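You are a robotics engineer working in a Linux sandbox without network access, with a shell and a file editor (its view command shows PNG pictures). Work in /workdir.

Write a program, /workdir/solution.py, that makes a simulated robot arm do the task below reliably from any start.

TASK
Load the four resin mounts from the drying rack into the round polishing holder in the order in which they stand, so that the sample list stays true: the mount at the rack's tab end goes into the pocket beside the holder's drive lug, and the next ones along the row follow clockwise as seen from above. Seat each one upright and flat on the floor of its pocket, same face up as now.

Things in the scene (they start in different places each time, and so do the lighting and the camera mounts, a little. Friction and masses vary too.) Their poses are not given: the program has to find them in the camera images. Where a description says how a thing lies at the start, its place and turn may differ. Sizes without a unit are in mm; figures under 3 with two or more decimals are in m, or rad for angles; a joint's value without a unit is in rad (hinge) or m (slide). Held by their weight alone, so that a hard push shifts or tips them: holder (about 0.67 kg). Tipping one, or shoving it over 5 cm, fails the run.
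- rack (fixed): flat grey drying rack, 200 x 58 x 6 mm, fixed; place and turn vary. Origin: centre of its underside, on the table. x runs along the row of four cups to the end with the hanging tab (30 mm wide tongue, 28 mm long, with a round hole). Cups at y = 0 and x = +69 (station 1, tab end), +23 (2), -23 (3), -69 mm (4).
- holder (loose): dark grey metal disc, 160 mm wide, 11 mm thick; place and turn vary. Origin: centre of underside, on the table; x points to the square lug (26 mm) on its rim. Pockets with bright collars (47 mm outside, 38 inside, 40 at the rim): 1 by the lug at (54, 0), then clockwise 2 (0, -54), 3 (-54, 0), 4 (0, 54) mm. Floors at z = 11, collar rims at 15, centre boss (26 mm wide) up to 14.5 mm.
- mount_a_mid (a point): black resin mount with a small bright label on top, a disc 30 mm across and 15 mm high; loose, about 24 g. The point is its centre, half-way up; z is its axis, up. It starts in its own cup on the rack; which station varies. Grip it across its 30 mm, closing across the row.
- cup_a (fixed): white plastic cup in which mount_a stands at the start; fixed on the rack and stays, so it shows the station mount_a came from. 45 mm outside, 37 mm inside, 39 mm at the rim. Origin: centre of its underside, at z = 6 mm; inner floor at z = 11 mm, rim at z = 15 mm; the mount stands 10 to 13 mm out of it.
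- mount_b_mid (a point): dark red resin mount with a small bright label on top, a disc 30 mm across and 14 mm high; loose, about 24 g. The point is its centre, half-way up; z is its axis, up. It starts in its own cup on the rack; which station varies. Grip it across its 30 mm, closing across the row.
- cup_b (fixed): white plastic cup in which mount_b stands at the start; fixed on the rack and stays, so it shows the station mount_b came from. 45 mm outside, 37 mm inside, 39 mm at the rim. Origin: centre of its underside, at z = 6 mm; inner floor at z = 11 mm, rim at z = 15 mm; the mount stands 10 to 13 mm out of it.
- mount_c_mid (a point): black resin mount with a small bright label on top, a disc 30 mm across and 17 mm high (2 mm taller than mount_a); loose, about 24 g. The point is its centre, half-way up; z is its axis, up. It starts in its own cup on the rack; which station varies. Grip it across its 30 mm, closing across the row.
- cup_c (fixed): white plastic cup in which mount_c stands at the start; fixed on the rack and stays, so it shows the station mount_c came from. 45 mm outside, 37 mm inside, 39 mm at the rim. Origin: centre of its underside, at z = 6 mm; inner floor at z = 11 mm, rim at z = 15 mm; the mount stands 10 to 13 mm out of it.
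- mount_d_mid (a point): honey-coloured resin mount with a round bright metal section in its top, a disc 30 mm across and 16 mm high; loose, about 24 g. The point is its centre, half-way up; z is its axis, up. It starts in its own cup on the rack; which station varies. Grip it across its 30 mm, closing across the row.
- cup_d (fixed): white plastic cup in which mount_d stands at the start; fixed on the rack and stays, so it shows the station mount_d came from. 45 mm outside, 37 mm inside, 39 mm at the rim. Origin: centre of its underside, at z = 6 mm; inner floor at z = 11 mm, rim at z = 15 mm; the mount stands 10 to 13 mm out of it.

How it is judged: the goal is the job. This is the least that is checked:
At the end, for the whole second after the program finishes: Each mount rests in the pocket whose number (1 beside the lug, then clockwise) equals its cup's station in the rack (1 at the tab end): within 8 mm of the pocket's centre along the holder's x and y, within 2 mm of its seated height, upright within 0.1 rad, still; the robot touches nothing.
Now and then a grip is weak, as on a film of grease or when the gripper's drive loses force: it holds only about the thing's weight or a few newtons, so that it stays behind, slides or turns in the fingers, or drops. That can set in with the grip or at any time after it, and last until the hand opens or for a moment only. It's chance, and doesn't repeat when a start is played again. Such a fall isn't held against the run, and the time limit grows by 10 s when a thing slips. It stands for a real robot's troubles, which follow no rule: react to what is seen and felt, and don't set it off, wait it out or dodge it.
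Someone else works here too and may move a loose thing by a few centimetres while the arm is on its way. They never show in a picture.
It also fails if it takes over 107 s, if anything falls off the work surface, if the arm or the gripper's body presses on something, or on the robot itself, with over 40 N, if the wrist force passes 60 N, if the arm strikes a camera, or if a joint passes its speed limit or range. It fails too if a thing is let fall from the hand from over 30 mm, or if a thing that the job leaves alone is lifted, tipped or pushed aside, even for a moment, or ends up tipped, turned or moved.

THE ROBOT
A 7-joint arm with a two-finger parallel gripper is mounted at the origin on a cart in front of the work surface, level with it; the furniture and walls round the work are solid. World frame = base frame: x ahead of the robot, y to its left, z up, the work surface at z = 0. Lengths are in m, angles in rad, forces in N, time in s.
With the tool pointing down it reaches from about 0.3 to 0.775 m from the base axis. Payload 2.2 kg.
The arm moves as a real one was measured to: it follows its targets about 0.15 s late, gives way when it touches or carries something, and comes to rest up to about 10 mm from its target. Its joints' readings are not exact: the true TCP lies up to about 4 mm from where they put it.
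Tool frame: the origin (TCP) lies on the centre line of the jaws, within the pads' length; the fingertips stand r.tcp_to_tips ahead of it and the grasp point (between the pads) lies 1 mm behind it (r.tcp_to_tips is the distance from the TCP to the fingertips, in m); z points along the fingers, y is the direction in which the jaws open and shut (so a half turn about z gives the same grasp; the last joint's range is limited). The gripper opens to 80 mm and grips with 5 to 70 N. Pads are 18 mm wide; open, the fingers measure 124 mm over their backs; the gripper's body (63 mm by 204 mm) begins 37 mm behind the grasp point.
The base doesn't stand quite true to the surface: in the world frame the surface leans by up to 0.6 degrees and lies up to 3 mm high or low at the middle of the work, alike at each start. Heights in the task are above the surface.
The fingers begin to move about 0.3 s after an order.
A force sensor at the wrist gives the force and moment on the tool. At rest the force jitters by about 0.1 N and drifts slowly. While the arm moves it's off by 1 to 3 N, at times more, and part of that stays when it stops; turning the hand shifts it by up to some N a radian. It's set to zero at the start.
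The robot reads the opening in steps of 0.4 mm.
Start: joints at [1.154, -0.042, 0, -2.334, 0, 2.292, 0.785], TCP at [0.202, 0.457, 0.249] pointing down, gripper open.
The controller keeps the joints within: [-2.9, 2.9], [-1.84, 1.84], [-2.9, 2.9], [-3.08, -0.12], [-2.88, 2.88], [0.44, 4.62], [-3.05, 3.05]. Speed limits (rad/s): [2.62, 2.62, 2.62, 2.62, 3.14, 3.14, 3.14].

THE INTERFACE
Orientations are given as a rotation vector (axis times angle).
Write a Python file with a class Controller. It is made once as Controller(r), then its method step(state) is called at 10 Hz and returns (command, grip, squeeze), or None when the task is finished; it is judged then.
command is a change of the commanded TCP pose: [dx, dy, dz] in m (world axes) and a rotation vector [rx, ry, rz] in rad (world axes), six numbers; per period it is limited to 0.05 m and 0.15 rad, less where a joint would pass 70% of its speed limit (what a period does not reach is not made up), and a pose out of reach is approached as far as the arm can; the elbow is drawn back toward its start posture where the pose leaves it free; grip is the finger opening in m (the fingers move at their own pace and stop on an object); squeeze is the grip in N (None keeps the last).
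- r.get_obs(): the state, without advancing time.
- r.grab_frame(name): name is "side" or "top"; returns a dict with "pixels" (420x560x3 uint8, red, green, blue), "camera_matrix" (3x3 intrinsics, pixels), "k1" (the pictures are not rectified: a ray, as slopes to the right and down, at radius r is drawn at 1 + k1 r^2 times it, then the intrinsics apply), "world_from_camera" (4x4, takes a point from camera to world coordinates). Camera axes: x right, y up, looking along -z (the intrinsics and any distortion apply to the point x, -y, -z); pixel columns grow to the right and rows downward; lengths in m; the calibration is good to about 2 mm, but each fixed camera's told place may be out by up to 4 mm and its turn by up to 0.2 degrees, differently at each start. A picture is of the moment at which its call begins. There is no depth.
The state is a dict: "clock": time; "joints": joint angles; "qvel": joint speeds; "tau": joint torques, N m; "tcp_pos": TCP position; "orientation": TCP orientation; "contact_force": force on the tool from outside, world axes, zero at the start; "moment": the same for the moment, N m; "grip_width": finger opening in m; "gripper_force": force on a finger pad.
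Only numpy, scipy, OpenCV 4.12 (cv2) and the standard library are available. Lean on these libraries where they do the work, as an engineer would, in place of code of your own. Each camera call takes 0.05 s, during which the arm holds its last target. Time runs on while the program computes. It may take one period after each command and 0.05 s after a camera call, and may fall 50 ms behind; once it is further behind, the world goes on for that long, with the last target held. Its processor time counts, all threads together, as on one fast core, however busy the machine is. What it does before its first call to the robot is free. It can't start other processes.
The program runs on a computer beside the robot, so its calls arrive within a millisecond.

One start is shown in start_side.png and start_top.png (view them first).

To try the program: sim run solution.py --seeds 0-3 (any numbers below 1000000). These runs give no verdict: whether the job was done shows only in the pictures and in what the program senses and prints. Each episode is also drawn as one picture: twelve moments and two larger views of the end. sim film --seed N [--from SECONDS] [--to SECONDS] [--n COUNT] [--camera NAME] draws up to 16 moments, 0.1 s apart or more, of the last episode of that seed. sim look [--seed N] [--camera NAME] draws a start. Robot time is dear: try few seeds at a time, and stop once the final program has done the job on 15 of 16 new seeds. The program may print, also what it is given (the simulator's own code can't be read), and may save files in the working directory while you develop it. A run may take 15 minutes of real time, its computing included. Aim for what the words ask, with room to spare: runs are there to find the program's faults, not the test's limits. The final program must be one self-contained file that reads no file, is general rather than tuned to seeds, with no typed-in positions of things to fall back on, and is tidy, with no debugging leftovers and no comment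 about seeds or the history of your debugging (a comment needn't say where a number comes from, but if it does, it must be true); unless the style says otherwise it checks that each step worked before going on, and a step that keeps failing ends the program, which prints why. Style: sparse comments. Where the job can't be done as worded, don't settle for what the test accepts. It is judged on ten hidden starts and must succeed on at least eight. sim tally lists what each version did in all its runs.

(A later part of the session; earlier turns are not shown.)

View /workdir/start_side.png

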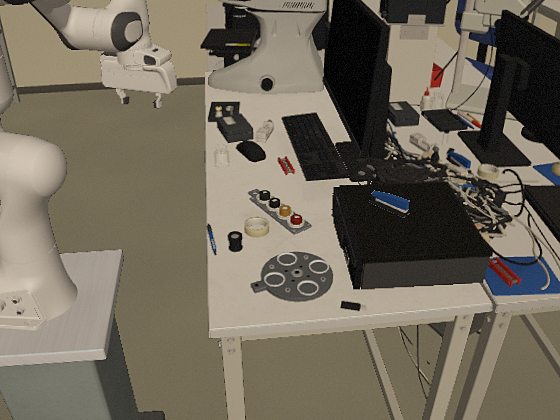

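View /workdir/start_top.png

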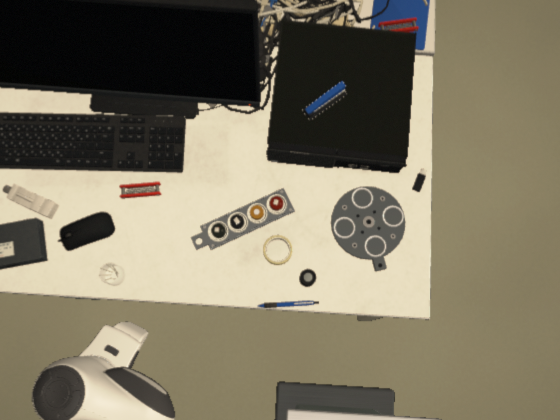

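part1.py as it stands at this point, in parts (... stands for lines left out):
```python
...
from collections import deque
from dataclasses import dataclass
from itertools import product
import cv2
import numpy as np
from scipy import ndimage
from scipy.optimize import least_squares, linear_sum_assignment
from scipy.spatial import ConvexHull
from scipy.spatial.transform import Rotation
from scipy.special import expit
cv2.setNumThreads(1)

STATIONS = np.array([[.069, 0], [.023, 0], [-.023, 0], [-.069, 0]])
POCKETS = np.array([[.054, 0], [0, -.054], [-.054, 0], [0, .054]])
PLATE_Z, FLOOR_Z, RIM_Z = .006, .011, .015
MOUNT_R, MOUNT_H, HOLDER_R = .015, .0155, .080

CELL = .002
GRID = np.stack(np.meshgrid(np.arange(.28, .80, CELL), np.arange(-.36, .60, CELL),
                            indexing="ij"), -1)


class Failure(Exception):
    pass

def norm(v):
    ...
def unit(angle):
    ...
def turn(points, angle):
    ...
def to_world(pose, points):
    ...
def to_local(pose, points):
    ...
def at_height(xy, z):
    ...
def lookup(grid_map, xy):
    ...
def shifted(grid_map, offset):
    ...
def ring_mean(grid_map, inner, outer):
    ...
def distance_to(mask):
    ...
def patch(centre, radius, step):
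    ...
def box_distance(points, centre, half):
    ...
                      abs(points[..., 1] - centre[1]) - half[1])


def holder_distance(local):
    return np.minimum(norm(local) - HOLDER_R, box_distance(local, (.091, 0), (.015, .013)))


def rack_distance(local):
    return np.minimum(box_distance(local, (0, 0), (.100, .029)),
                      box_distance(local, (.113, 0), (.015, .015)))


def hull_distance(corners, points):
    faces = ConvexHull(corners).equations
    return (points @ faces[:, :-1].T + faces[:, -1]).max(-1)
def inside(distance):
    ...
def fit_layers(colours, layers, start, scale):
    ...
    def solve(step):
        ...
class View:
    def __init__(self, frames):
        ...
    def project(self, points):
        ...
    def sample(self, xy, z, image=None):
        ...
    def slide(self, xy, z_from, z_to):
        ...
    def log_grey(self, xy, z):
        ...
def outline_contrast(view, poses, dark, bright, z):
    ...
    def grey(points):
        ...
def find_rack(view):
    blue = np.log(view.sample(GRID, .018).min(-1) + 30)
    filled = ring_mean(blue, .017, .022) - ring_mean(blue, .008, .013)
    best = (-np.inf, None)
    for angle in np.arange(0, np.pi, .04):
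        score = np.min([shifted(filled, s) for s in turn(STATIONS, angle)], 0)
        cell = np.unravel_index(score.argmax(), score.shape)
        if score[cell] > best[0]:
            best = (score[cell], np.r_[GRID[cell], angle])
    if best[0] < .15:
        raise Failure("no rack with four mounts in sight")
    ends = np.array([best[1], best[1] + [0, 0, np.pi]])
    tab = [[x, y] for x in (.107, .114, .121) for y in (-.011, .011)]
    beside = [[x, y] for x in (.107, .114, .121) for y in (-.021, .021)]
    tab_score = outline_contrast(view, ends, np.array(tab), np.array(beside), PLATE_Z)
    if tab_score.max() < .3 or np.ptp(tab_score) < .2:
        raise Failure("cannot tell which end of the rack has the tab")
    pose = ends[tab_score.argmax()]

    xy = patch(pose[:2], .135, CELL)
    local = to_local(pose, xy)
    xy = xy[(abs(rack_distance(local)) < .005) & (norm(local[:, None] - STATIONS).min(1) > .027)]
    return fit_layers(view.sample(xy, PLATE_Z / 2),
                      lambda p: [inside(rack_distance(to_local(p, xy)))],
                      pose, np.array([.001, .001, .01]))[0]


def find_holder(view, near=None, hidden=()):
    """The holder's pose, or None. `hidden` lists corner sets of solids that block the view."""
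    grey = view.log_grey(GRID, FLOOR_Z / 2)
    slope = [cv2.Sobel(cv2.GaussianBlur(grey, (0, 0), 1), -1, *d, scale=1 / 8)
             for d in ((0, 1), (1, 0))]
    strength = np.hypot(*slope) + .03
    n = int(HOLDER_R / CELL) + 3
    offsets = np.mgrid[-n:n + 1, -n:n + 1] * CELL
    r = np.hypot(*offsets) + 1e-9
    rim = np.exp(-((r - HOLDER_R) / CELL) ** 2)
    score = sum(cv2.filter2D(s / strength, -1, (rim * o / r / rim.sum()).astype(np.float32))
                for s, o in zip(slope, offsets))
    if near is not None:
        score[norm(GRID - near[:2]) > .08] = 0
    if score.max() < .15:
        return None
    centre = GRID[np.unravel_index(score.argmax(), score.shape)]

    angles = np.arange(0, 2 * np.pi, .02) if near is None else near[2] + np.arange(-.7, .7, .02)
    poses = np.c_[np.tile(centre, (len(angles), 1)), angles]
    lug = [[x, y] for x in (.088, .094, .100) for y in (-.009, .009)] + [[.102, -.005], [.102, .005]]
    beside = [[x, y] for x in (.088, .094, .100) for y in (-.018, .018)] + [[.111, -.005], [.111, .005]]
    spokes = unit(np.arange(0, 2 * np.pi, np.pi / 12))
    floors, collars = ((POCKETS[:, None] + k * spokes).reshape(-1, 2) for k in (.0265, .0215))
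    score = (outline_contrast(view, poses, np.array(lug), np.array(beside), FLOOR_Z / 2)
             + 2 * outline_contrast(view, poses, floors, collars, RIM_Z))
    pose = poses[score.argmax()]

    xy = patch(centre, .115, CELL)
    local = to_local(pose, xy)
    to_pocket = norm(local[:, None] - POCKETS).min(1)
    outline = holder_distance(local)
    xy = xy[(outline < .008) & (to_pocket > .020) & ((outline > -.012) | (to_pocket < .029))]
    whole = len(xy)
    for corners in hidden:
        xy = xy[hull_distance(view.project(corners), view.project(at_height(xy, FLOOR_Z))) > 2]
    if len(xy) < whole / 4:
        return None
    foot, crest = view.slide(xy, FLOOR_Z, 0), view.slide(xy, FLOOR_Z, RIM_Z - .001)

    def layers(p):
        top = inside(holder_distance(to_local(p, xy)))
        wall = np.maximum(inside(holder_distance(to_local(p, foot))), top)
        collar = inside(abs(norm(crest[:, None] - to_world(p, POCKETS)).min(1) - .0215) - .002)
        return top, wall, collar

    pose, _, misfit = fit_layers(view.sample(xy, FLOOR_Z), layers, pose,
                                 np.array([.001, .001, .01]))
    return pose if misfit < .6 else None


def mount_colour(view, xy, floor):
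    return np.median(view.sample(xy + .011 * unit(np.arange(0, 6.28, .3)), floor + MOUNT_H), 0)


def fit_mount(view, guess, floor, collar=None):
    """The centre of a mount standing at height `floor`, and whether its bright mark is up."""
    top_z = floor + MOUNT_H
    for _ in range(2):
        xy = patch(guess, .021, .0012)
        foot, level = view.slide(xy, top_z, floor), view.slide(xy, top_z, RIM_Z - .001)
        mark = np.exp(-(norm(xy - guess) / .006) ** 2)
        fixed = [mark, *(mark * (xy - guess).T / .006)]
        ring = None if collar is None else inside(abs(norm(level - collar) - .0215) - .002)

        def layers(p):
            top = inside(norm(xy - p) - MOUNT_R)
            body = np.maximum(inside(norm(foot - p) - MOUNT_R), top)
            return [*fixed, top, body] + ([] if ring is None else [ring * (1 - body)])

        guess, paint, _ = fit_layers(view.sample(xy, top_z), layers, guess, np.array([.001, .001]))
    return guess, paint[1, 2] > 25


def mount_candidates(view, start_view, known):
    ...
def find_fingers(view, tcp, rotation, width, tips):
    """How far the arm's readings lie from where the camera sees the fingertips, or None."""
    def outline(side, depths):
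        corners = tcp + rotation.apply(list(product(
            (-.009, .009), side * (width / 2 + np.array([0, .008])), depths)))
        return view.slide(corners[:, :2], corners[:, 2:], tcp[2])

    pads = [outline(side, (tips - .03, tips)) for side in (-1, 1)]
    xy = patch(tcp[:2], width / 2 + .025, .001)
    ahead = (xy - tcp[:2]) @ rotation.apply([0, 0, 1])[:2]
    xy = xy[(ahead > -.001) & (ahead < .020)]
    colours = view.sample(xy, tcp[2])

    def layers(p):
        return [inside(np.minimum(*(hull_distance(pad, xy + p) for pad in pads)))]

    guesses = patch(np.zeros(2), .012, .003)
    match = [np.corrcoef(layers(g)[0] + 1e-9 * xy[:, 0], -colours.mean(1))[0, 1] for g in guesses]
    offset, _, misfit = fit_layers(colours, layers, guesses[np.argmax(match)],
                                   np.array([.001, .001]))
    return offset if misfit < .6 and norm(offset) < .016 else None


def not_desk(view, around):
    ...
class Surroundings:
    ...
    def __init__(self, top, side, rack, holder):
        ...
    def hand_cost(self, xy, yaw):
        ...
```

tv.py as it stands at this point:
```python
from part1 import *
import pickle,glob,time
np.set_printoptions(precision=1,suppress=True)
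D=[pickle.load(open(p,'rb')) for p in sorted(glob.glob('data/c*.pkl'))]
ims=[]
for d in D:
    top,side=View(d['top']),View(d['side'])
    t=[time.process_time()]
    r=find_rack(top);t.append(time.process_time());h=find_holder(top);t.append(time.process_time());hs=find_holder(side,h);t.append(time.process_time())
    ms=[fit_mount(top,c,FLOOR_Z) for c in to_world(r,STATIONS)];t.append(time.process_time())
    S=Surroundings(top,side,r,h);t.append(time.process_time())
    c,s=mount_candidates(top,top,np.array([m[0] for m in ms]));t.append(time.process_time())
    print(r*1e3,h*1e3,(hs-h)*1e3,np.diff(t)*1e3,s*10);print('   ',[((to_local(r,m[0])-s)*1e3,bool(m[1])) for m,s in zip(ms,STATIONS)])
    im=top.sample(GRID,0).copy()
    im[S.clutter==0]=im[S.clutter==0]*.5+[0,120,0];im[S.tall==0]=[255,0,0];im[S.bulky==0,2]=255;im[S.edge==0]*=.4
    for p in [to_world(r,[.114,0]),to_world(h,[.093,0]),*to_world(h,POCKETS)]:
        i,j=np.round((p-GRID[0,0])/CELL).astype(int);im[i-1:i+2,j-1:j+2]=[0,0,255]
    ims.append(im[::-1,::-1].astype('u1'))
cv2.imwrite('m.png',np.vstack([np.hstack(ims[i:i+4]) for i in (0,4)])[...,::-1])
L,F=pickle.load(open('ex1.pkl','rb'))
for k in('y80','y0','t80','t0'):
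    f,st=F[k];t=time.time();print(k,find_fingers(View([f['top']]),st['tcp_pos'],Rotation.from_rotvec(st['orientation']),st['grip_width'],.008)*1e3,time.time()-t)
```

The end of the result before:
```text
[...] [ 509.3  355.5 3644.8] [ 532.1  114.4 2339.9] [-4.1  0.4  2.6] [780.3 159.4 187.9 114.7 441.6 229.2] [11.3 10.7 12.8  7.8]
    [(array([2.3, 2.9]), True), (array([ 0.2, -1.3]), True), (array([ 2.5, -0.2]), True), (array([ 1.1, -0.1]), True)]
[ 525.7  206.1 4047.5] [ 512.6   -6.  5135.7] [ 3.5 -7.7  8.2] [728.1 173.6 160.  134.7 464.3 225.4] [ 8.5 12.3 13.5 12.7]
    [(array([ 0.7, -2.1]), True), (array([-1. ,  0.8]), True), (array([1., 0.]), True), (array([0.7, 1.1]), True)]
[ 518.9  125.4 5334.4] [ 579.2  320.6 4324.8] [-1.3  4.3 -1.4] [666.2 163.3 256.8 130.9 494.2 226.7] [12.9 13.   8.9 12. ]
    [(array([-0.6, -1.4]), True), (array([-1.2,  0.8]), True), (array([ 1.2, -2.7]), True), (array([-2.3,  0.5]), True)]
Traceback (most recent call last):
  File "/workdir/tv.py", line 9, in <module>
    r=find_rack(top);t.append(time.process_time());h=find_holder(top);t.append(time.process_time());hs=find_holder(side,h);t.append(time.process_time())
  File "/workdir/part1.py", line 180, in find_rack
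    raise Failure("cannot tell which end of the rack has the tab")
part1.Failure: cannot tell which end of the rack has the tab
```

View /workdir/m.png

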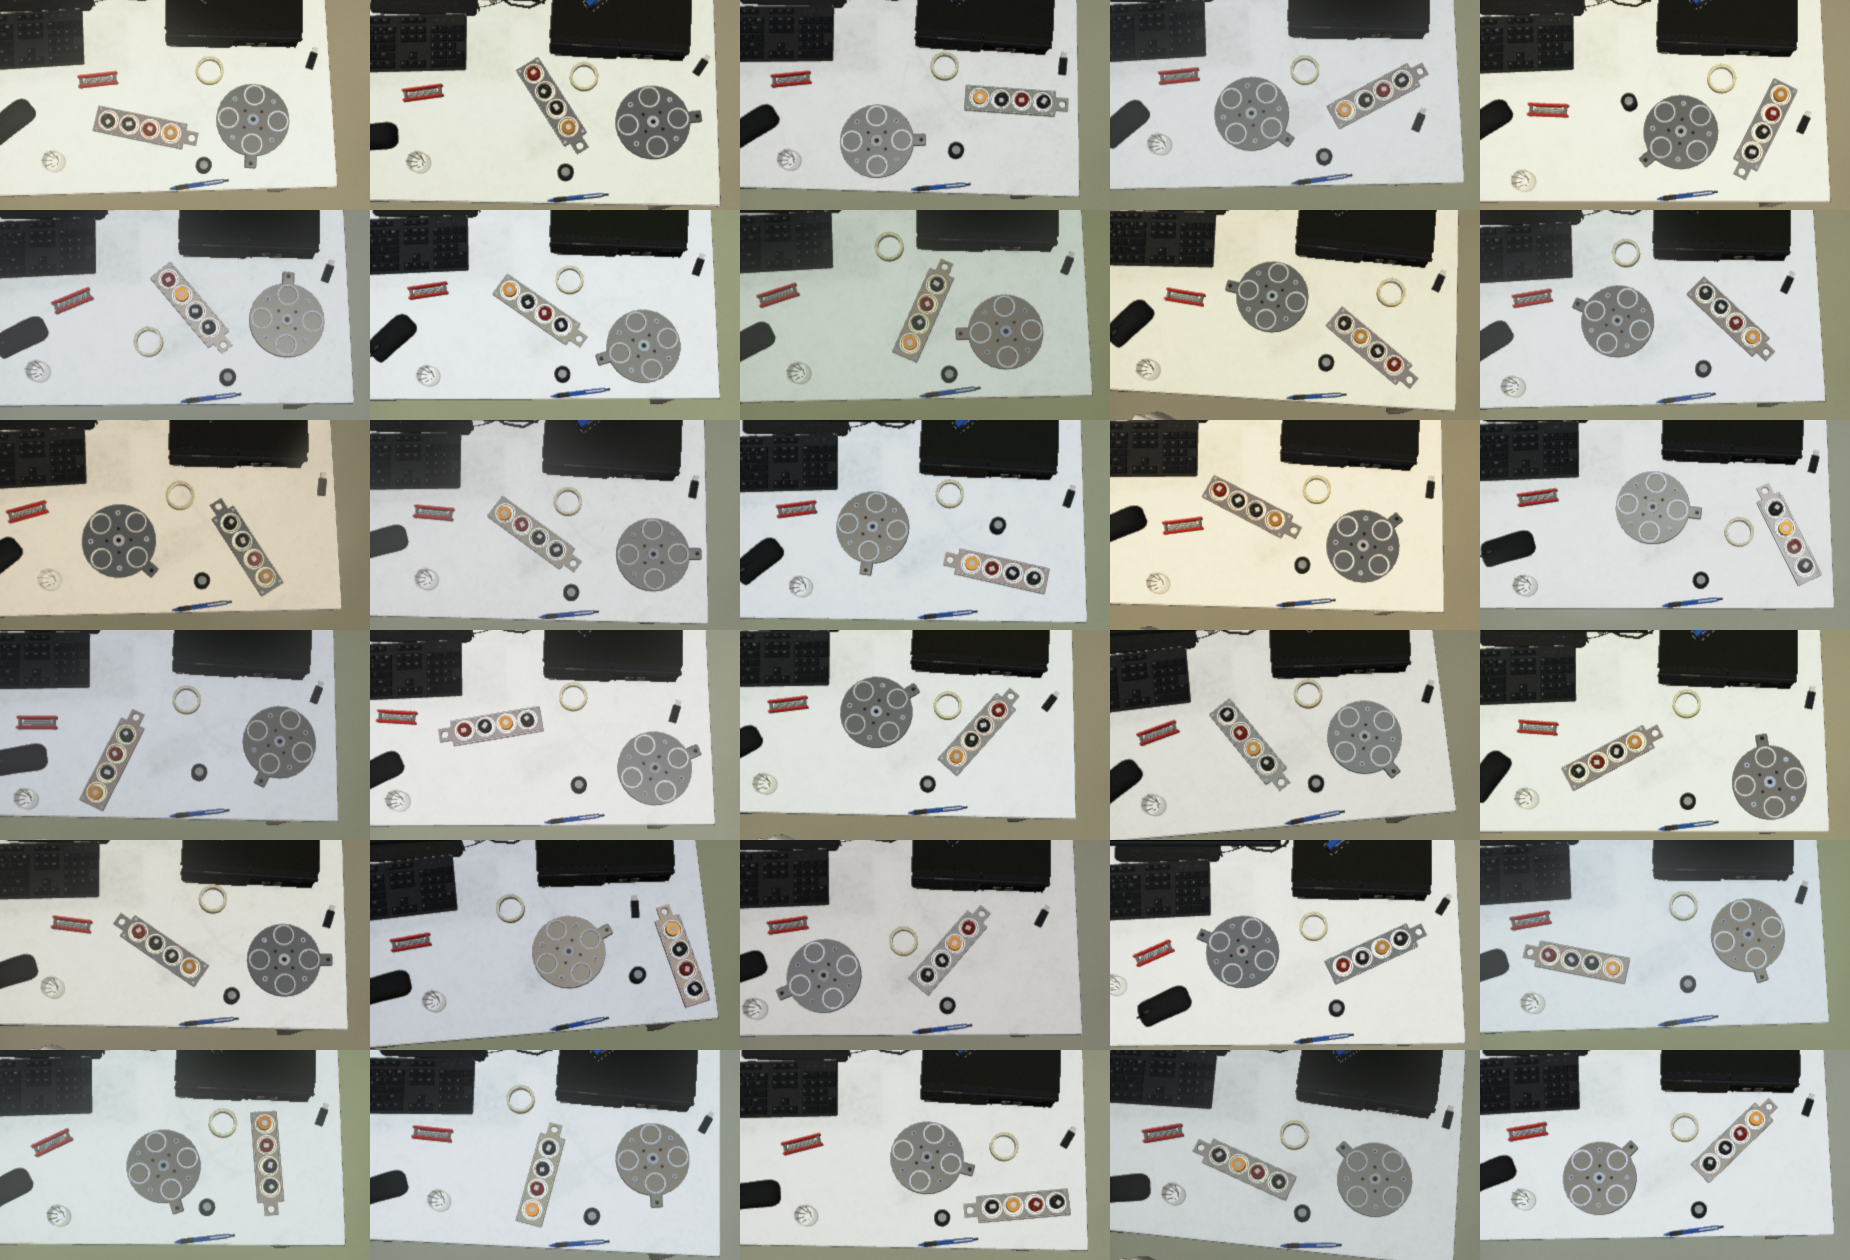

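```bash
cd /workdir; python3 - <<'E'
s=open('part1.py').read()
a=s.index("    ends = np.array([best[1]");b=s.index("def find_holder")
s=s[:a]+'''
    pose = best[1]
    for _ in range(2):
        xy = patch(pose[:2], .115, CELL)
        local = to_local(pose, xy)
        xy = xy[(abs(plate_distance(local)) < .006) & (abs(local[:, 1]) > .019)
                & (norm(local[:, None] - STATIONS).min(1) > .027)]
        pose = fit_layers(view.sample(xy, PLATE_Z / 2),
                          lambda p: [inside(plate_distance(to_local(p, xy)))],
                          pose, np.array([.001, .001, .01]))[0]

    ends = np.array([pose, pose + [0, 0, np.pi]])
    tab, beside = (np.array(list(product((.106, .114, .123), (-y, y)))) for y in (.011, .020))
    score = outline_contrast(view, ends, tab, beside, PLATE_Z)
    if score.max() < .2 or np.ptp(score) < .15:
        raise Failure("cannot tell which end of the rack has the tab")
    return ends[score.argmax()]


'''+s[b:]
s=s.replace('''def rack_distance(local):
    return np.minimum(box_distance(local, (0, 0), (.100, .029)),
                      box_distance(local, (.113, 0), (.015, .015)))''','''def plate_distance(local):
    return box_distance(local, (0, 0), (.100, .029))


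def rack_distance(local):
    return np.minimum(plate_distance(local), box_distance(local, (.113, 0), (.015, .015)))''')
open('part1.py','w').write(s)
E
cat > tl.py <<'E'
import part1
from part1 import *
import pickle,glob,sys
np.set_printoptions(precision=2,suppress=True)
D=[pickle.load(open(p,'rb')) for p in sorted(glob.glob('data/c*.pkl'))]
f0=D[3]['top'][0]
oc=part1.outline_contrast;fl=part1.fit_layers;log=[]
def oc2(*a):
    r=oc(*a);log.append(r if len(r)==2 else np.round(r.max(),2));return r
def fl2(*a):
    r=fl(*a);log.append(round(float(r[2]),2));return r
part1.outline_contrast=oc2;part1.fit_layers=fl2
ims=[]
for i in range(1,37):
    im=cv2.imread(f'pics/look_{i}.png');v=View([dict(f0,pixels=im[...,::-1])]);log.clear()
    try:
        r=find_rack(v);h=find_holder(v)
        ms=[fit_mount(v,c,FLOOR_Z) for c in to_world(r,STATIONS)]
        for p in [to_world(r,[.114,0]),to_world(h,[.093,0]),*to_world(h,POCKETS),*[m[0] for m in ms]]:
            cv2.circle(im,tuple(int(round(x)) for x in v.project(np.r_[p,.015])),2,(255,0,255),-1)
        print(i,*log[:6],all(m[1] for m in ms),mount_candidates(v,v,np.array([m[0] for m in ms]))[1])
    except Exception as e: print(i,repr(e),log)
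    ims.append(im[120:310,130:440])
cv2.imwrite('m2.png',np.vstack([np.hstack(ims[i:i+6]) for i in range(0,36,6)]))
E
export OMP_NUM_THREADS=1; python3 tv.py | tail -8; python3 tl.py
```

View /workdir/m.png

View /workdir/m2.png

```text
[ 522.8  187.5 5897. ] [ 527.    23.2 6117.8] [ 4.1  5.7 -4.1] [730.  161.9 155.  118.4 433.9 209.4] [7.3 5.7 7.9 7.6]
    [(array([-3.1,  0.9]), True), (array([ 0.3, -0.7]), True), (array([2.9, 0.6]), True), (array([-0.7, -0.2]), True)]
[ 453.   133.  4960.7] [ 505.1  335.7 2920.2] [-0.5  2.1  2.8] [689.4 153.9 178.2 117.  477.6 229.1] [12.2 12.9  8.3 14.3]
    [(array([-0.7, -2. ]), True), (array([ 2.3, -0.7]), True), (array([-1.3,  1. ]), True), (array([ 1.1, -1.8]), True)]
y80 [-1.6  0.8] 0.282177209854126
y0 [-2.3  0.8] 0.18684744834899902
t80 [ 1.3 -1.3] 0.3913743495941162
t0 [ 1.7 -2.4] 0.1801466941833496
1 0.22 0.21 [-0.02  1.  ] 1.0 0.86 0.12 True [1.14 1.15 0.81 1.18]
2 0.19 0.2 [-0.  1.] 1.0 0.8 0.25 True [1.14 1.23 0.78 1.28]
3 0.19 0.19 [ 0.99 -0.  ] 1.0 0.74 0.25 True [1.17 1.25 0.68 1.12]
4 0.21 0.21 [0.01 0.99] 1.0 0.88 0.17 True [0.85 1.2  1.35 1.24]
5 0.28 0.28 [-0.02  0.98] 1.0 0.61 0.33 True [1.27 1.31 0.87 1.19]
6 0.22 0.22 [-0.03  0.98] 1.0 0.7 0.23 True [0.75 0.57 0.8  0.8 ]
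7 0.21 0.22 [0.01 0.99] 1.0 0.69 0.33 True [0.6  0.77 0.79 0.8 ]
8 0.18 0.18 [0.01 1.  ] 1.0 0.87 0.17 True [0.93 1.17 1.16 1.21]
9 0.29 0.27 [0.03 1.  ] 1.0 0.72 0.32 True [1.21 1.36 1.26 0.72]
10 0.33 0.29 [0.01 0.99] 1.0 0.84 0.14 True [0.6  0.82 0.8  0.85]
11 0.16 0.16 [ 1.   -0.01] 1.0 0.81 0.15 True [1.21 1.19 1.31 0.95]
12 0.4 0.39 [-0.   0.9] 0.99 0.44 0.24 True [0.78 0.78 0.66 0.81]
13 0.22 0.22 [0.02 0.99] 1.0 0.64 0.25 True [1.27 1.32 1.23 0.89]
14 0.29 0.29 [0.01 0.99] 1.0 0.84 0.16 True [0.56 0.8  0.69 0.8 ]
15 0.2 0.2 [0.02 1.  ] 1.0 0.71 0.35 True [1.25 1.2  0.82 1.19]
16 0.22 0.22 [-0.01  1.  ] 1.0 0.7 0.34 True [0.77 1.07 1.06 1.01]
17 0.19 0.19 [1.   0.01] 1.0 0.79 0.2 True [0.54 0.66 0.94 1.05]
18 0.2 0.2 [0.02 0.99] 1.0 0.62 0.28 True [0.75 0.71 0.73 0.6 ]
19 0.25 0.23 [0.98 0.01] 1.0 0.64 0.3 True [1.21 1.24 1.33 0.84]
20 0.21 0.2 [0.03 1.  ] 1.0 0.74 0.34 True [0.91 1.11 1.13 1.2 ]
21 0.43 0.42 [0.88 0.  ] 0.99 0.76 0.21 True [0.73 0.88 0.81 1.2 ]
22 0.19 0.19 [-0.04  0.99] 1.0 0.67 0.28 True [0.62 0.79 0.69 0.72]
23 0.26 0.26 [0.98 0.01] 1.0 0.79 0.23 True [1.09 0.99 0.78 0.9 ]
24 0.21 0.21 [0.   0.99] 1.0 0.74 0.3 True [0.8  1.16 1.19 1.28]
25 0.23 0.23 [0.02 0.99] 1.0 0.84 0.17 True [1.15 0.68 1.24 1.15]
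26 0.22 0.22 [-0.01  1.  ] 1.0 0.81 0.24 True [1.22 1.29 1.23 0.9 ]
27 0.21 0.21 [ 1.   -0.01] 1.0 0.76 0.28 True [0.78 0.86 0.84 0.84]
28 0.33 0.34 [ 0.96 -0.02] 0.99 0.45 0.28 True [1.31 1.31 1.23 0.7 ]
29 0.24 0.24 [-0.04  0.99] 1.0 0.84 0.23 True [1.17 1.24 0.82 1.35]
30 0.16 0.16 [0.01 1.  ] 1.0 0.74 0.32 True [1.37 1.22 1.   1.24]
31 0.2 0.2 [0.99 0.02] 1.0 0.85 0.15 True [0.54 0.71 0.74 0.69]
32 0.2 0.2 [-0.16  0.99] 1.0 0.76 0.17 True [0.73 0.73 0.65 0.6 ]
33 0.2 0.21 [0.02 0.98] 1.0 0.66 0.22 True [0.77 0.9  0.88 0.9 ]
34 0.2 0.21 [ 0.99 -0.  ] 1.0 0.79 0.25 True [1.23 0.86 1.36 1.25]
35 0.26 0.24 [0.99 0.01] 1.0 0.69 0.15 True [0.84 0.86 0.66 0.86]
36 0.23 0.23 [-0.01  0.99] 1.0 0.77 0.29 True [1.19 1.26 1.34 0.94]
```

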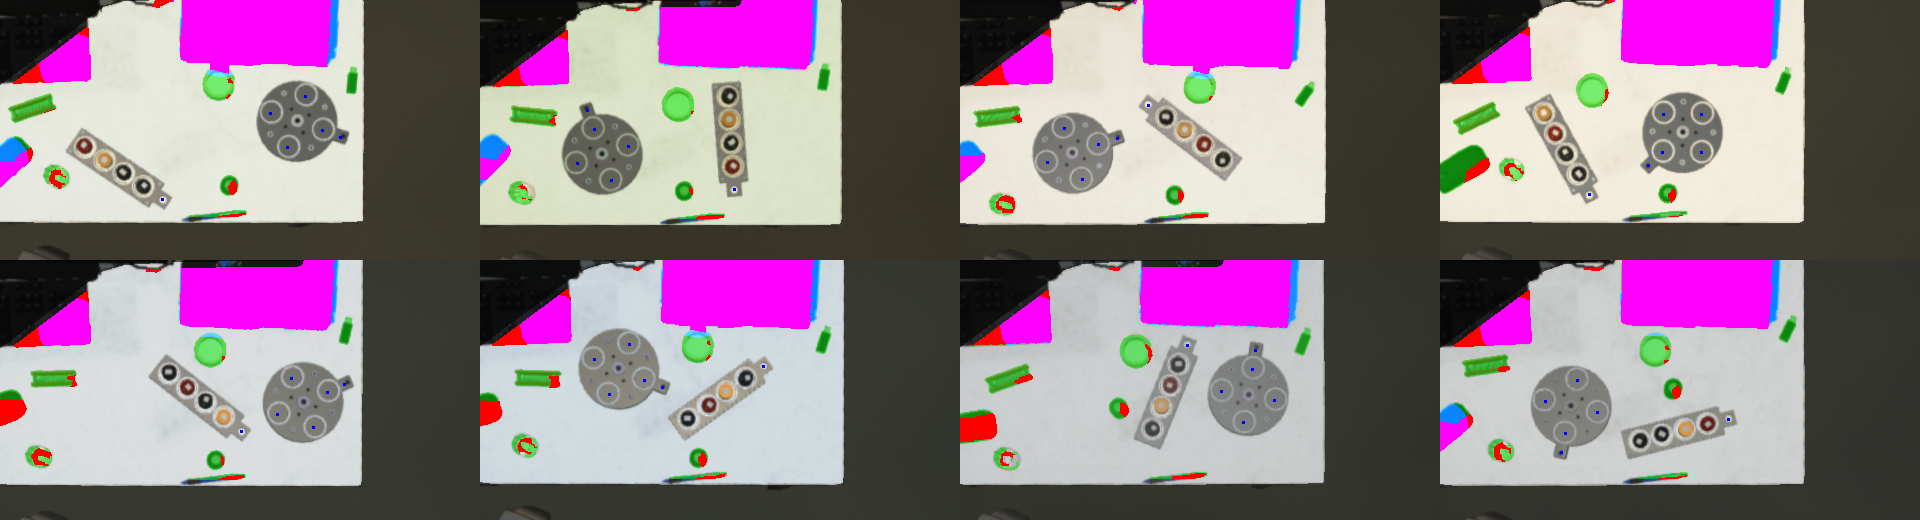

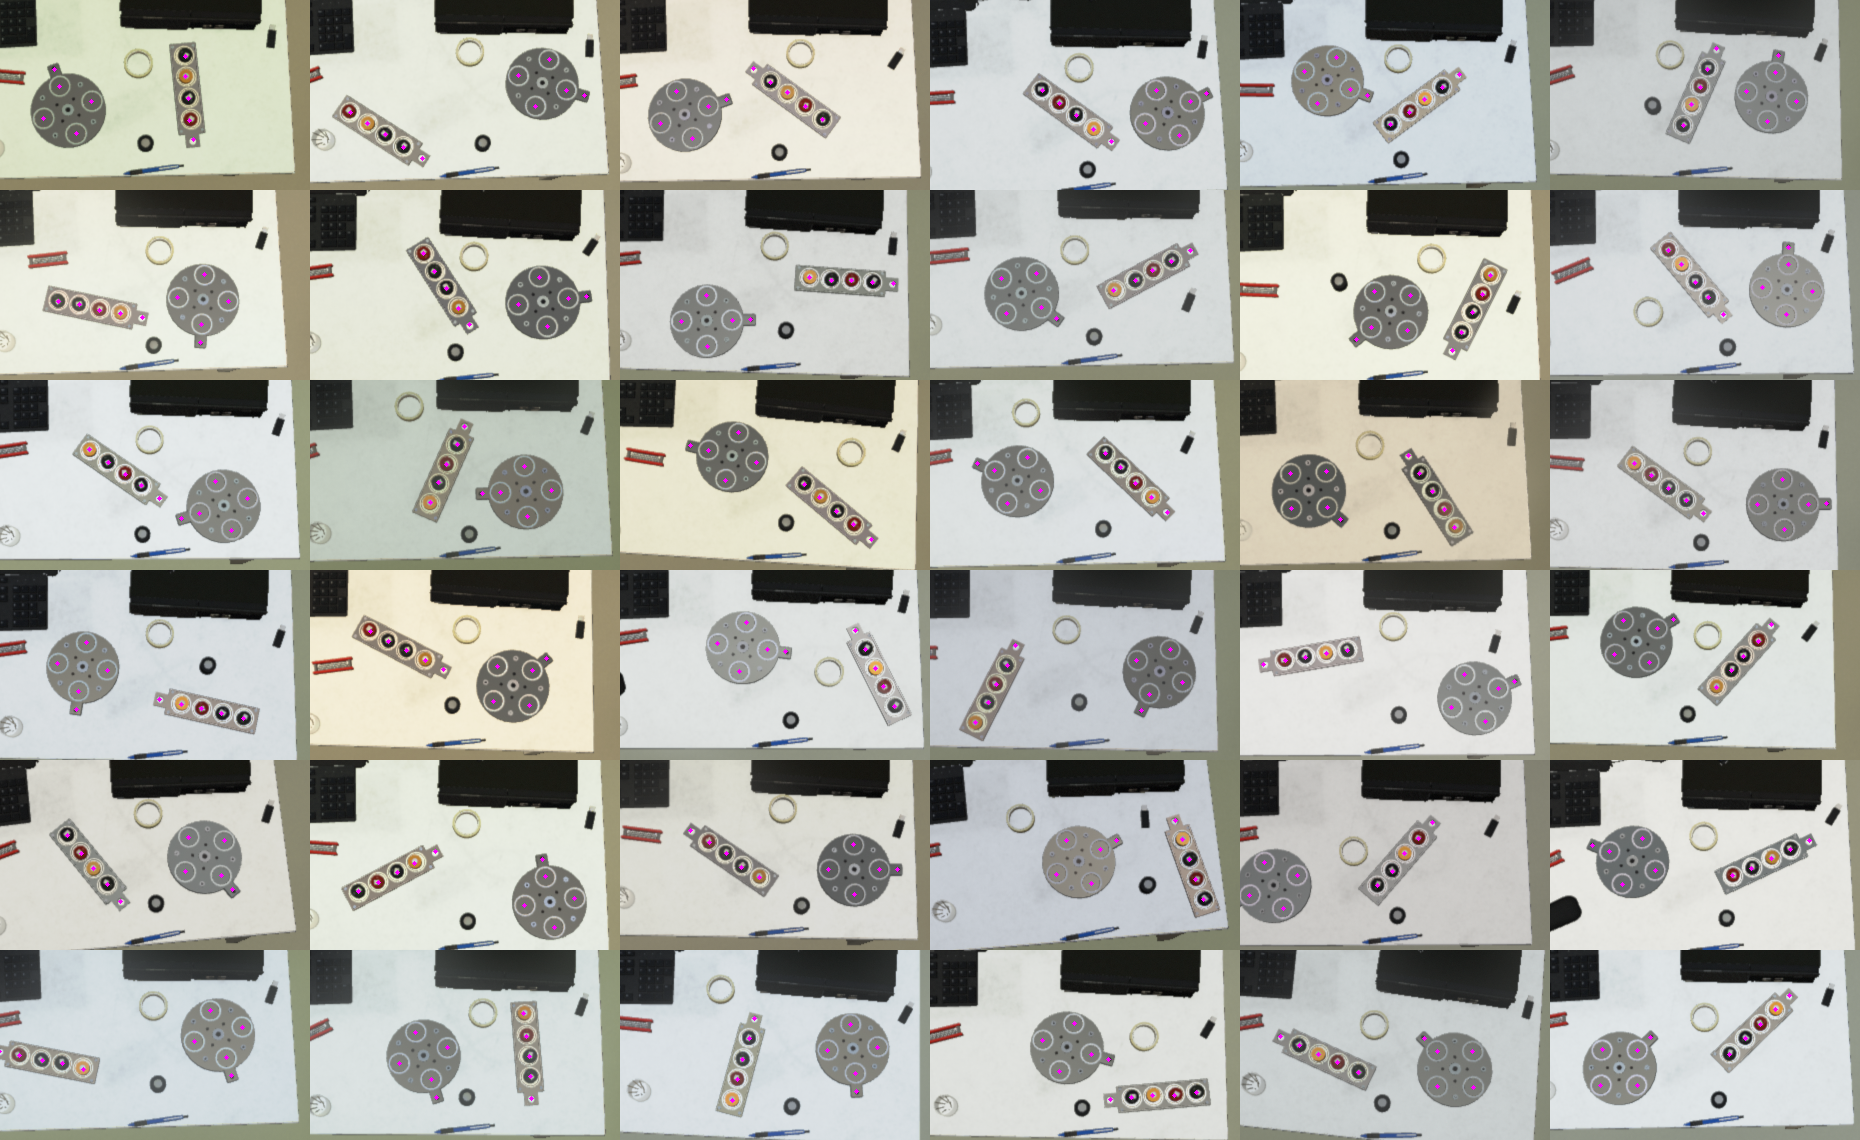

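```bash
cd /workdir; cat > part2.py <<'E'


def tool_rotation(yaw, lean):
    return Rotation.from_euler("xzx", [np.pi, yaw, lean])


class Arm:
    """Follows a reference (x, y, z, yaw, lean); an integrator takes out the arm's sag and friction.

    The motions are generators that yield one command per control period.
    """

    def __init__(self, state):
        self.state = state
        self.sent = (self.pos, self.rotation)
        x_axis = self.rotation.apply([1, 0, 0])
        self.ref = np.r_[self.pos, np.arctan2(x_axis[1], x_axis[0]), 0]
        self.past = deque([self.ref.copy()] * 2, 2)
        self.bias = np.zeros(6)
        self.opening = state["grip_width"]

    @property
    def pos(self):
        return np.array(self.state["tcp_pos"])

    @property
    def rotation(self):
        return Rotation.from_rotvec(self.state["orientation"])

    @property
    def force(self):
        return np.array(self.state["contact_force"])

    @property
    def holding(self):
        return abs(self.state["grip_width"] - 2 * MOUNT_R) < .004

    def error(self, ref):
        return np.r_[ref[:3] - self.pos, (tool_rotation(*ref[3:]) * self.rotation.inv()).as_rotvec()]

    def tick(self, gain=.3):
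        limit = np.repeat([.006, .03], 3)
        self.bias += gain * np.clip(self.error(.45 * self.past[0] + .55 * self.past[1]), -limit, limit)
        self.past.append(self.ref.copy())
        pos = self.ref[:3] + self.bias[:3]
        rotation = Rotation.from_rotvec(self.bias[3:]) * tool_rotation(*self.ref[3:])
        command = np.r_[pos - self.sent[0], (rotation * self.sent[1].inv()).as_rotvec()]
        self.sent = (pos, rotation)
        yield command, self.opening, SQUEEZE

    def wait(self, periods, gain=.3):
        for _ in range(periods):
            yield from self.tick(gain)

    def go(self, *waypoints, speed=.28, carrying=False):
        """Runs through the waypoints with rounded corners; False if the load is lost."""
        path = np.array([self.ref, *waypoints])
        legs = np.diff(path, axis=0)
        periods = np.max([norm(legs[:, :3]) / speed, abs(legs[:, 2]) / .15,
                          norm(legs[:, 3:]) / 1.1], 0) * 10 + 1e-6
        times = np.r_[0, periods.cumsum()]
        at = np.linspace(0, times[-1], int(np.ceil(times[-1])) + 1)
        samples = np.stack([np.interp(at, times, column) for column in path.T], 1)
        samples = np.pad(samples, ((3, 3), (0, 0)), "edge")
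        rest = self.force
        for k in range(1, len(samples) - 3):
            self.ref = samples[k:k + 4].mean(0)
            yield from self.tick(.15)
            if norm(self.force - rest) > 25:
                raise Failure("the hand ran into something")
            if carrying and not self.holding:
                return False
        return True

    def settle(self, tolerance=.0007):
        close = 0
        for _ in range(15):
            yield from self.tick()
            error = self.error(self.ref)
            near = norm(error[:2]) < tolerance and abs(error[2]) < .003 and norm(error[3:]) < .012
            close = close + 1 if near else 0
            if close == 2:
                return
        if norm(error[:3]) > .005:
            raise Failure("the arm does not reach its target")

    def lower(self, z, slow_below):
        """Descends to `z`; stops early and returns True when the hand meets something."""
        rest = deque([self.force[2]] * 6, 6)
        for _ in range(70):
            step = np.clip(.3 * (self.ref[2] - slow_below), .0013, .005)
            self.ref[2] = max(z, self.ref[2] - step)
            yield from self.tick()
            if self.force[2] - np.median(rest) > 2.5:
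                self.ref[2] = self.pos[2]
                self.past.extend([self.ref.copy()] * 2)
                return True
            rest.append(self.force[2])
            if self.ref[2] == z and self.pos[2] < z + .0007:
                return False
        raise Failure("the hand does not come down")

    def rise(self, height):
        """Comes off a contact, and is then about `height` above it."""
        self.ref[2] += height
        for _ in range(20):
            yield from self.tick(.5)
            if self.pos[2] > self.ref[2] - .001:
                return

    def jaws(self, opening):
        self.opening = opening
        widths = []
        while len(widths) < 6 or (np.ptp(widths[-2:]) > .0005 and len(widths) < 20):
            yield from self.tick(.1)
            widths.append(self.state["grip_width"])

    def solids(self):
        """Corner sets that enclose the fingers with their load, the gripper's body and the wrist."""
        boxes = ((.018, .045, .020, -.040), (.033, .104, -.036, -.115), (.055, .055, -.100, -.300))
        return [self.pos + self.rotation.apply(list(product((-x, x), (-y, y), depths)))
                for x, y, *depths in boxes]


@dataclass
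class Mount:
    station: int
    xy: np.ndarray
    colour: np.ndarray
    floor: float = FLOOR_Z
    face_up: bool = True
    seated: bool = False
    tries: int = 0


class Controller:
    def __init__(self, r):
        self.r = r
        self.tips = r.tcp_to_tips
        self.arm = None
        self.offset = np.zeros(2)
        self.desk_z = None
        self.job = self.run()

    def step(self, state):
        self.arm = self.arm or Arm(state)
        self.arm.state = state
        try:
            return next(self.job, None)
        except Failure as reason:
            print(f"Stopped: {reason}.")
            return None

    def say(self, text):
        print(f"{self.arm.state['clock']:5.1f} s  {text}")

    def look(self, camera, frames=1):
        return View([self.r.grab_frame(camera) for _ in range(frames)])

    def to_arm(self, xy):
        return self.top.slide(xy, 0, self.desk_z or 0) + self.offset

    def tcp_z(self, tip_height):
        return (self.desk_z or 0) + tip_height + self.tips

    def over(self, xy, tip_height, yaw):
        return np.r_[self.to_arm(xy), self.tcp_z(tip_height), yaw, 0]

    def pocket(self, mount):
        return to_world(self.holder, POCKETS[mount.station])

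    def others(self, mount):
        return np.array([m.xy for m in self.mounts if m is not mount])

    def run(self):
        self.first_survey()
        yield from self.register()
        while not all(m.seated for m in self.mounts):
            mount = self.next_mount()
            grip_height = yield from self.pick(mount)
            if grip_height is None or not (yield from self.place(mount, grip_height)):
                self.say(f"mount {mount.station + 1} is not in the fingers")
            yield from self.park()
            self.survey()
        self.say("all four mounts are seated")

    def first_survey(self):
        self.top = self.start_view = self.look("top", 2)
        side = self.look("side", 3)
        self.rack = find_rack(self.top)
        self.locate_holder(side)
        self.around = Surroundings(self.top, side, self.rack, self.holder)
        self.cups = to_world(self.rack, STATIONS)
        places = [fit_mount(self.top, cup, FLOOR_Z)[0] for cup in self.cups]
        self.mounts = [Mount(i, xy, mount_colour(self.top, xy, FLOOR_Z))
                       for i, xy in enumerate(places)]

    def locate_holder(self, side):
        self.holder = find_holder(self.top)
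        if self.holder is None:
            raise Failure("the holder is not in sight")
        self.side_holder = find_holder(side, self.holder)

    def move_holder_mounts(self, old):
        for mount in self.mounts:
            local = to_local(old, mount.xy)
            if holder_distance(local) < 0:
                mount.xy = to_world(self.holder, local)

    def survey(self):
        self.top = self.look("top")
        old = self.holder
        self.locate_holder(self.look("side", 2))
        self.move_holder_mounts(old)
        places, scores = mount_candidates(self.top, self.start_view, self.cups)
        if len(places) < len(self.mounts):
            raise Failure("a mount is out of sight")
        colours = np.array([mount_colour(self.top, xy, FLOOR_Z) for xy in places])
        unlike = np.array([colour_difference(colours, m.colour) for m in self.mounts])
        strayed = np.array([np.minimum(norm(places - m.xy) / .03, 1) for m in self.mounts])
        _, match = linear_sum_assignment(unlike + strayed - np.minimum(scores, .6))
        for mount, j in zip(self.mounts, match):
            if unlike[mount.station, j] > 2:
                raise Failure(f"mount {mount.station + 1} is out of sight")
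            self.measure(mount, places[j])

    def measure(self, mount, xy):
        pockets = to_world(self.holder, POCKETS)
        collar = None
        if holder_distance(to_local(self.holder, xy)) < 0:
            mount.floor, collar = FLOOR_Z, pockets[norm(pockets - xy).argmin()]
        elif norm(self.cups - xy).min() < .024:
            mount.floor = FLOOR_Z
        else:
            mount.floor = PLATE_Z if rack_distance(to_local(self.rack, xy)) < 0 else 0
        mount.xy, mount.face_up = fit_mount(self.top, xy, mount.floor, collar)
        off = norm(mount.xy - self.pocket(mount))
        # A mount resting on the collar leans inward, so its top can look only 3 mm off centre.
        seated = mount.face_up and off < (.0055 if mount.seated else .0025)
        if mount.tries and not mount.seated:
            self.say(f"mount {mount.station + 1} is {off * 1e3:.1f} mm from its pocket's centre"
                     + ("" if mount.face_up else ", not face up"))
        mount.seated = seated

    def next_mount(self):
        waiting = [m for m in self.mounts if not m.seated]
        for mount in waiting:
            if mount.face_up and norm(self.others(mount) - self.pocket(mount)).min() > .034:
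                if mount.tries == MAX_TRIES:
                    raise Failure(f"mount {mount.station + 1} is not seated after {MAX_TRIES} tries")
                mount.tries += 1
                return mount
        raise Failure("the remaining mounts have fallen over, or their pockets are blocked")

    def register(self):
        """Shows the fingertips to the top camera, over bare desk, to learn the camera's offset."""
        arm = self.arm
        arm.opening = NARROW
        cost = norm(GRID - (self.rack[:2] + self.holder[:2]) / 2)
        cost += 10 * np.clip(.045 - self.around.bare, 0, 1) + 5 * np.clip(.13 - self.around.bulky, 0, 1)
        for _ in range(3):
            spot = GRID[np.unravel_index(cost.argmin(), cost.shape)]
            cost[norm(GRID - spot) < .05] = np.inf
            yield from arm.go(np.r_[self.top.slide(spot, 0, .11), .11, np.pi / 2, .8])
            yield from arm.wait(5, 0)
            offset = find_fingers(self.look("top"), arm.pos, arm.rotation,
                                  arm.state["grip_width"], self.tips)
            if offset is not None:
                self.offset = offset
                return
        raise Failure("the fingertips cannot be seen")

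    def choose_yaw(self, xy, mount, floor, preference):
        """The yaw at `xy` that keeps the hand and the fingers clear of their neighbours."""
        pads = np.array(list(product((-.009, 0, .009), (-.034, -.026, -.018, .018, .026, .034))))
        points = xy + turn(pads, YAWS[:, None])
        gap = np.minimum(norm(points[:, :, None] - self.others(mount)).min(-1) - MOUNT_R,
                         lookup(self.around.clutter, points))
        cost = 10 * np.clip(1 - gap.min(1) / .008, 0, 2) ** 2
        if floor < FLOOR_Z:
            gap = np.minimum(holder_distance(to_local(self.holder, points)),
                             norm(points[:, :, None] - self.cups).min(-1) - .0225)
            cost += 3 * np.clip(1 - gap / .005, 0, 1).mean(1)
        return YAWS[np.argmin(cost + self.around.hand_cost(xy, YAWS) + preference)]

    def pick(self, mount):
        """Grips the mount; returns the fingertips' height above its underside, or None."""
        arm = self.arm
        preference = .05 * abs(YAWS - arm.ref[3]) + .05 * abs(YAWS - 1)
        if norm(self.cups - mount.xy).min() < .01:
            askew = abs((YAWS - self.rack[2] + np.pi / 2) % np.pi - np.pi / 2)
            preference += 2 * askew ** 2 + 100 * np.clip(askew - .7, 0, 1)
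        yaw = self.choose_yaw(mount.xy, mount, mount.floor, preference)
        arm.opening = NARROW if self.desk_z is None else WIDE
        yield from arm.go(self.over(mount.xy, TRAVEL_Z, yaw), self.over(mount.xy, HOVER_Z, yaw))
        yield from arm.settle(.001)
        if self.desk_z is None:
            yield from self.feel_rim(mount)
        z = self.tcp_z(mount.floor + GRIP_HEIGHT)
        if (yield from arm.lower(z, z + .002)):
            if arm.pos[2] > z + .006:
                return None
            yield from arm.rise(.002)
        yield from arm.jaws(0)
        return arm.pos[2] - self.tcp_z(mount.floor) if arm.holding else None

    def feel_rim(self, mount):
        """Finds the desk's height by touching the cup's rim on both sides of the mount."""
        arm = self.arm
        rim = self.tcp_z(RIM_Z)
        if not (yield from arm.lower(rim - .010, rim + .004)) or arm.pos[2] > rim + .009:
            raise Failure("the cup's rim is not where it was seen")
        self.desk_z = arm.pos[2] - rim
        arm.ref[:2] = self.to_arm(mount.xy)
        yield from arm.rise(.005)

    def route(self, mount, start, goal, yaws):
        """A waypoint that leads around the clutter, its share of the way, and whether it does."""
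        vias = patch((start + goal) / 2, norm(goal - start) / 2, max(norm(goal - start) / 14, .001))
        first, second = norm(vias - start) + 1e-6, norm(goal - vias) + 1e-6
        share = (first / (first + second))[:, None]
        t = np.linspace(0, 1, 25)
        points = (start + (vias - start)[:, None] * np.minimum(t / share, 1)[..., None]
                  + (goal - vias)[:, None] * np.maximum((t - share) / (1 - share), 0)[..., None])
        clutter = lookup(self.around.clutter, points)
        to_mounts = norm(points[:, :, None] - self.others(mount)).min(-1)
        bulky = lookup(self.around.bulky, points[:, :, None] + turn(
            np.array(list(product((-.031, .031), (-.102, 0, .102)))), np.interp(t, (0, 1), yaws)[:, None]))
        risk = (20 * np.clip(1 - clutter / .05, 0, 1) ** 2
                + 20 * np.clip(1 - lookup(self.around.edge, points) / .06, 0, 1) ** 2
                + 3 * np.clip(1 - to_mounts / .045, 0, 1)
                + 20 * np.clip(1 - bulky.min(-1) / .025, 0, 1) ** 2)
        best = np.argmin((first + second) * (1 + risk.mean(1)))
        clear = clutter[best, 1:-1].min() > .025 and bulky[best, 1:-1].min() > .005
        return vias[best], share[best, 0], clear

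    def place(self, mount, grip_height):
        """Carries the mount low to its pocket and sets it down; False if it is lost on the way."""
        arm = self.arm
        low = CARRY_Z + grip_height
        for _ in range(4):
            start, goal, yaw = mount.xy, self.pocket(mount), arm.ref[3]
            end_yaw = self.choose_yaw(goal, mount, FLOOR_Z, .3 * abs(YAWS - yaw))
            via, share, clear = self.route(mount, start, goal, (yaw, end_yaw))
            height = low if clear else TRAVEL_Z
            lift = self.over(start, height, yaw)
            if not ((yield from arm.go(lift, speed=.08, carrying=True))
                    and (yield from arm.go(self.over(via, height, yaw + share * (end_yaw - yaw)),
                                           self.over(goal, height, end_yaw),
                                           self.over(goal, low, end_yaw), speed=.16, carrying=True))):
                return False
            mount.xy = goal
            yield from arm.settle()
            if self.holder_moved(mount):
                continue
            if not arm.holding:
                return False
            z = self.tcp_z(FLOOR_Z + grip_height)
            if not (yield from arm.lower(z - .008, z + .003)):
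                raise Failure(f"no floor felt in pocket {mount.station + 1}")
            if self.holder_moved(mount):
                continue
            yield from arm.jaws(NARROW)
            return True
        raise Failure("the holder keeps moving")

    def holder_moved(self, held):
        """Checks the holder with the side camera, which sees it under the hand, and follows it."""
        if self.side_holder is None:
            return False
        shift = np.r_[self.side_holder[:2] - self.to_arm(self.holder[:2]), 0]
        seen = find_holder(self.look("side"), self.side_holder,
                           [corners + shift for corners in self.arm.solids()])
        pocket = POCKETS[held.station]
        if seen is None or norm(to_world(seen, pocket) - to_world(self.side_holder, pocket)) < .003:
            return False
        self.say("the holder has been moved")
        old, in_hand = self.holder, held.xy
        self.holder, self.side_holder = old + seen - self.side_holder, seen
        self.move_holder_mounts(old)
        held.xy = in_hand
        return True

    def park(self):
        arm = self.arm
        if arm.opening < NARROW:
            yield from arm.jaws(WIDE)
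        up = np.r_[arm.ref[:2], self.tcp_z(TRAVEL_Z + .01), arm.ref[3], 0]
        yield from arm.go(up, np.r_[PARK, arm.ref[3], 0])
        yield from arm.wait(1)
E
python3 - <<'E'
s=open('part1.py').read()
s=s.replace('''CELL = .002
''','''TRAVEL_Z, HOVER_Z = .095, .040   # fingertips above the desk
CARRY_Z = .035                   # a carried mount's underside above the desk
GRIP_HEIGHT = .0065              # fingertips above the mount's underside
NARROW, WIDE = .041, .046
SQUEEZE = 30
PARK = (.26, .23, .12)           # out of both cameras' way
YAWS = np.arange(-1.1, 3.1, .05)
MAX_TRIES = 5

CELL = .002
''',1)
s=s.replace('''def fit_mount(''','''def colour_difference(colours, colour):
    """Glare adds grey, so a difference in hue counts for more than one in brightness."""
    difference = colours - colour
    return np.ptp(difference, axis=-1) / 40 + abs(difference.mean(-1)) / 80


def fit_mount(''')
s=s.replace("(tips - .03, tips))","(tips - .03, tips - .004))")
open('part1.py','w').write(s)
E
cat > hook.py <<'E'


import pickle, time as _t
_C = Controller
_fh = find_holder
_ev = []
def find_holder(view, near=None, hidden=()):
    r = _fh(view, near, hidden)
    if len(hidden): print('      side check', None if r is None else np.round((r - near) * 1e3, 1))
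    return r
class Controller(_C):
    def __init__(s, r):
        super().__init__(r); s.log = []; s.views = []
    def look(s, cam, frames=1):
        v = super().look(cam, frames)
        s.views.append((cam, s.arm.state, dict(pixels=v.pixels.astype('u1'), camera_matrix=v.matrix, k1=v.k1, world_from_camera=np.c_[v.axes, v.eye])))
        return v
    def place(s, m, g):
        s.py = s.arm.ref[3]; s.pp = s.arm.pos[:2] - s.to_arm(m.xy); s.cur = None
        ok = yield from super().place(m, g)
        if ok:
            s.cur = (m, s.arm.pos, s.arm.ref[3])
            print('      grip h %.1f contact dz %.1f yaw %.2f -> %.2f' % (g * 1e3, (s.arm.ref[2] - s.tcp_z(FLOOR_Z + g)) * 1e3, s.py, s.arm.ref[3]), 'track', np.round(s.arm.error(s.arm.ref) * 1e3, 1), 'F', np.round(s.arm.force, 1))
        return ok
    def survey(s):
        old = s.holder
        super().survey()
        if getattr(s, 'cur', None):
            m, p, y = s.cur; e = (p[:2] - s.to_arm(m.xy)) * 1e3
            print('      resid world', np.round(e, 1), 'tool', np.round(turn(e, -y), 1), 'holder d', np.round((s.holder - old) * 1e3, 1), 'offs', [round(float(norm(k.xy - s.pocket(k))) * 1e3, 1) for k in s.mounts if k.seated])
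        s.cur = None
    def step(s, st):
        try: out = super().step(st)
        except Exception:
            import traceback; print(traceback.format_exc()); out = None
        s.log.append(dict(st, ref=s.arm.ref.copy(), bias=s.arm.bias.copy(), op=s.arm.opening))
        if out is None:
            name = 'runs/r%d.pkl' % (_t.time_ns() // 10**6 % 10**8)
            print('offset', np.round(s.offset * 1e3, 1), 'desk', s.desk_z, name)
            pickle.dump((s.log, s.views), open('/workdir/' + name, 'wb'))
        return out
E
mkdir -p runs; cat > mk.sh <<'E'
cat part1.py part2.py > solution.py; cat solution.py hook.py > dev.py
E
sh mk.sh; sim run dev.py --seeds 2
```

```text
seed 2: ran (95.79 s, 1.39 s of it while the program computed)
  peaks (forces smoothed over 0.04 s; joint_speed as a share of its limit): {'wrist_N': 13.2, 'joint_speed': 0.7}; upsets: ['holder was moved 19 mm at 2.7 s']
  printed:
          side check [16.9 -7.8 -0.7]
     14.8 s  the holder has been moved
          side check [ 0.1 -0.1 -0.7]
          side check [ -1.3 -11.5  -7.1]
     18.0 s  the holder has been moved
          side check [-0.2 -0.   1.3]
          side check None
          grip h 6.0 contact dz 5.2 yaw 1.00 -> 1.00 track [-0.7  0.6  2.8  1.5  0.8 -2.5] F [ 0.2 -0.2  0.1]
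     24.7 s  mount 1 is 6.3 mm from its pocket's centre
          resid world [-3.1 -4.9] tool [-5.8 -0. ] holder d [ 1.1 10.3  9.1] offs []
          side check [ 2.1  0.6 29.1]
     32.6 s  the holder has been moved
          side check [-0.   0.   0.3]
          side check None
          grip h 5.8 contact dz 1.0 yaw 1.00 -> 1.00 track [-2.   0.3  1.1  2.3  0.3 -0.7] F [-4.2  1.   7.2]
     38.6 s  mount 1 is 2.5 mm from its pocket's centre
          resid world [-1.2  0.5] tool [-0.2  1.3] holder d [ 0.4 -1.3  8.4] offs []
          side check [1.2 0.9 9.9]
          side check None
          grip h 5.8 contact dz 0.0 yaw 0.95 -> 0.95 track [-0.9 -1.8  0.  -1.2  0.9 -1.3] F [-2.7  1.6  4.7]
     51.2 s  mount 1 is 1.5 mm from its pocket's centre
          resid world [-4.3  4.1] tool [0.9 5.9] holder d [ 3.6 -1.9 57.2] offs [1.5]
          side check [ 0.1  1.2 -2.3]
          side check [ 0.1  1.2 -1.3]
          grip h 4.3 contact dz 1.2 yaw 1.00 -> 1.00 track [-1.3 -0.7  0.2  2.  -4.  -0.9] F [-3.1  1.2  4.4]
     64.8 s  mount 2 is 1.2 mm from its pocket's centre
          resid world [0.4 1. ] tool [1.1 0.2] holder d [ 2.  -0.4  0.8] offs [1.6, 1.2]
          side check [ 0.2  0.3 -1.8]
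          side check [ 0.2  0.4 -1.4]
          grip h 4.7 contact dz 4.3 yaw 1.05 -> 0.10 track [ 0.1  0.1  1.5  0.9  5.6 -0.3] F [-0.4 -0.3  0.2]
     78.6 s  mount 3 is 2.4 mm from its pocket's centre
          resid world [ 2.3 -0.2] tool [ 2.2 -0.5] holder d [-0. -0.  0.] offs [1.6, 1.2, 2.4]
          side check [ 0.3  0.2 -2.9]
          side check [ 0.6 -0.2 -6.7]
          grip h 4.9 contact dz 1.6 yaw 1.55 -> 0.00 track [-2.7 -3.1  0.2 -1.4 10.3  1.9] F [-3.3  2.5  5.4]
     94.2 s  mount 4 is 1.6 mm from its pocket's centre
          resid world [1.2 3.4] tool [1.2 3.4] holder d [  0.6  -1.  -10.5] offs [1.5, 1.1, 2.5, 1.6]
     94.2 s  all four mounts are seated
    offset [-1.3 -1.7] desk 0.0008890918077977226 runs/r21680822.pkl
seed 2 drawn, picture: /workdir/pics/film_10_2.png
1 run
```

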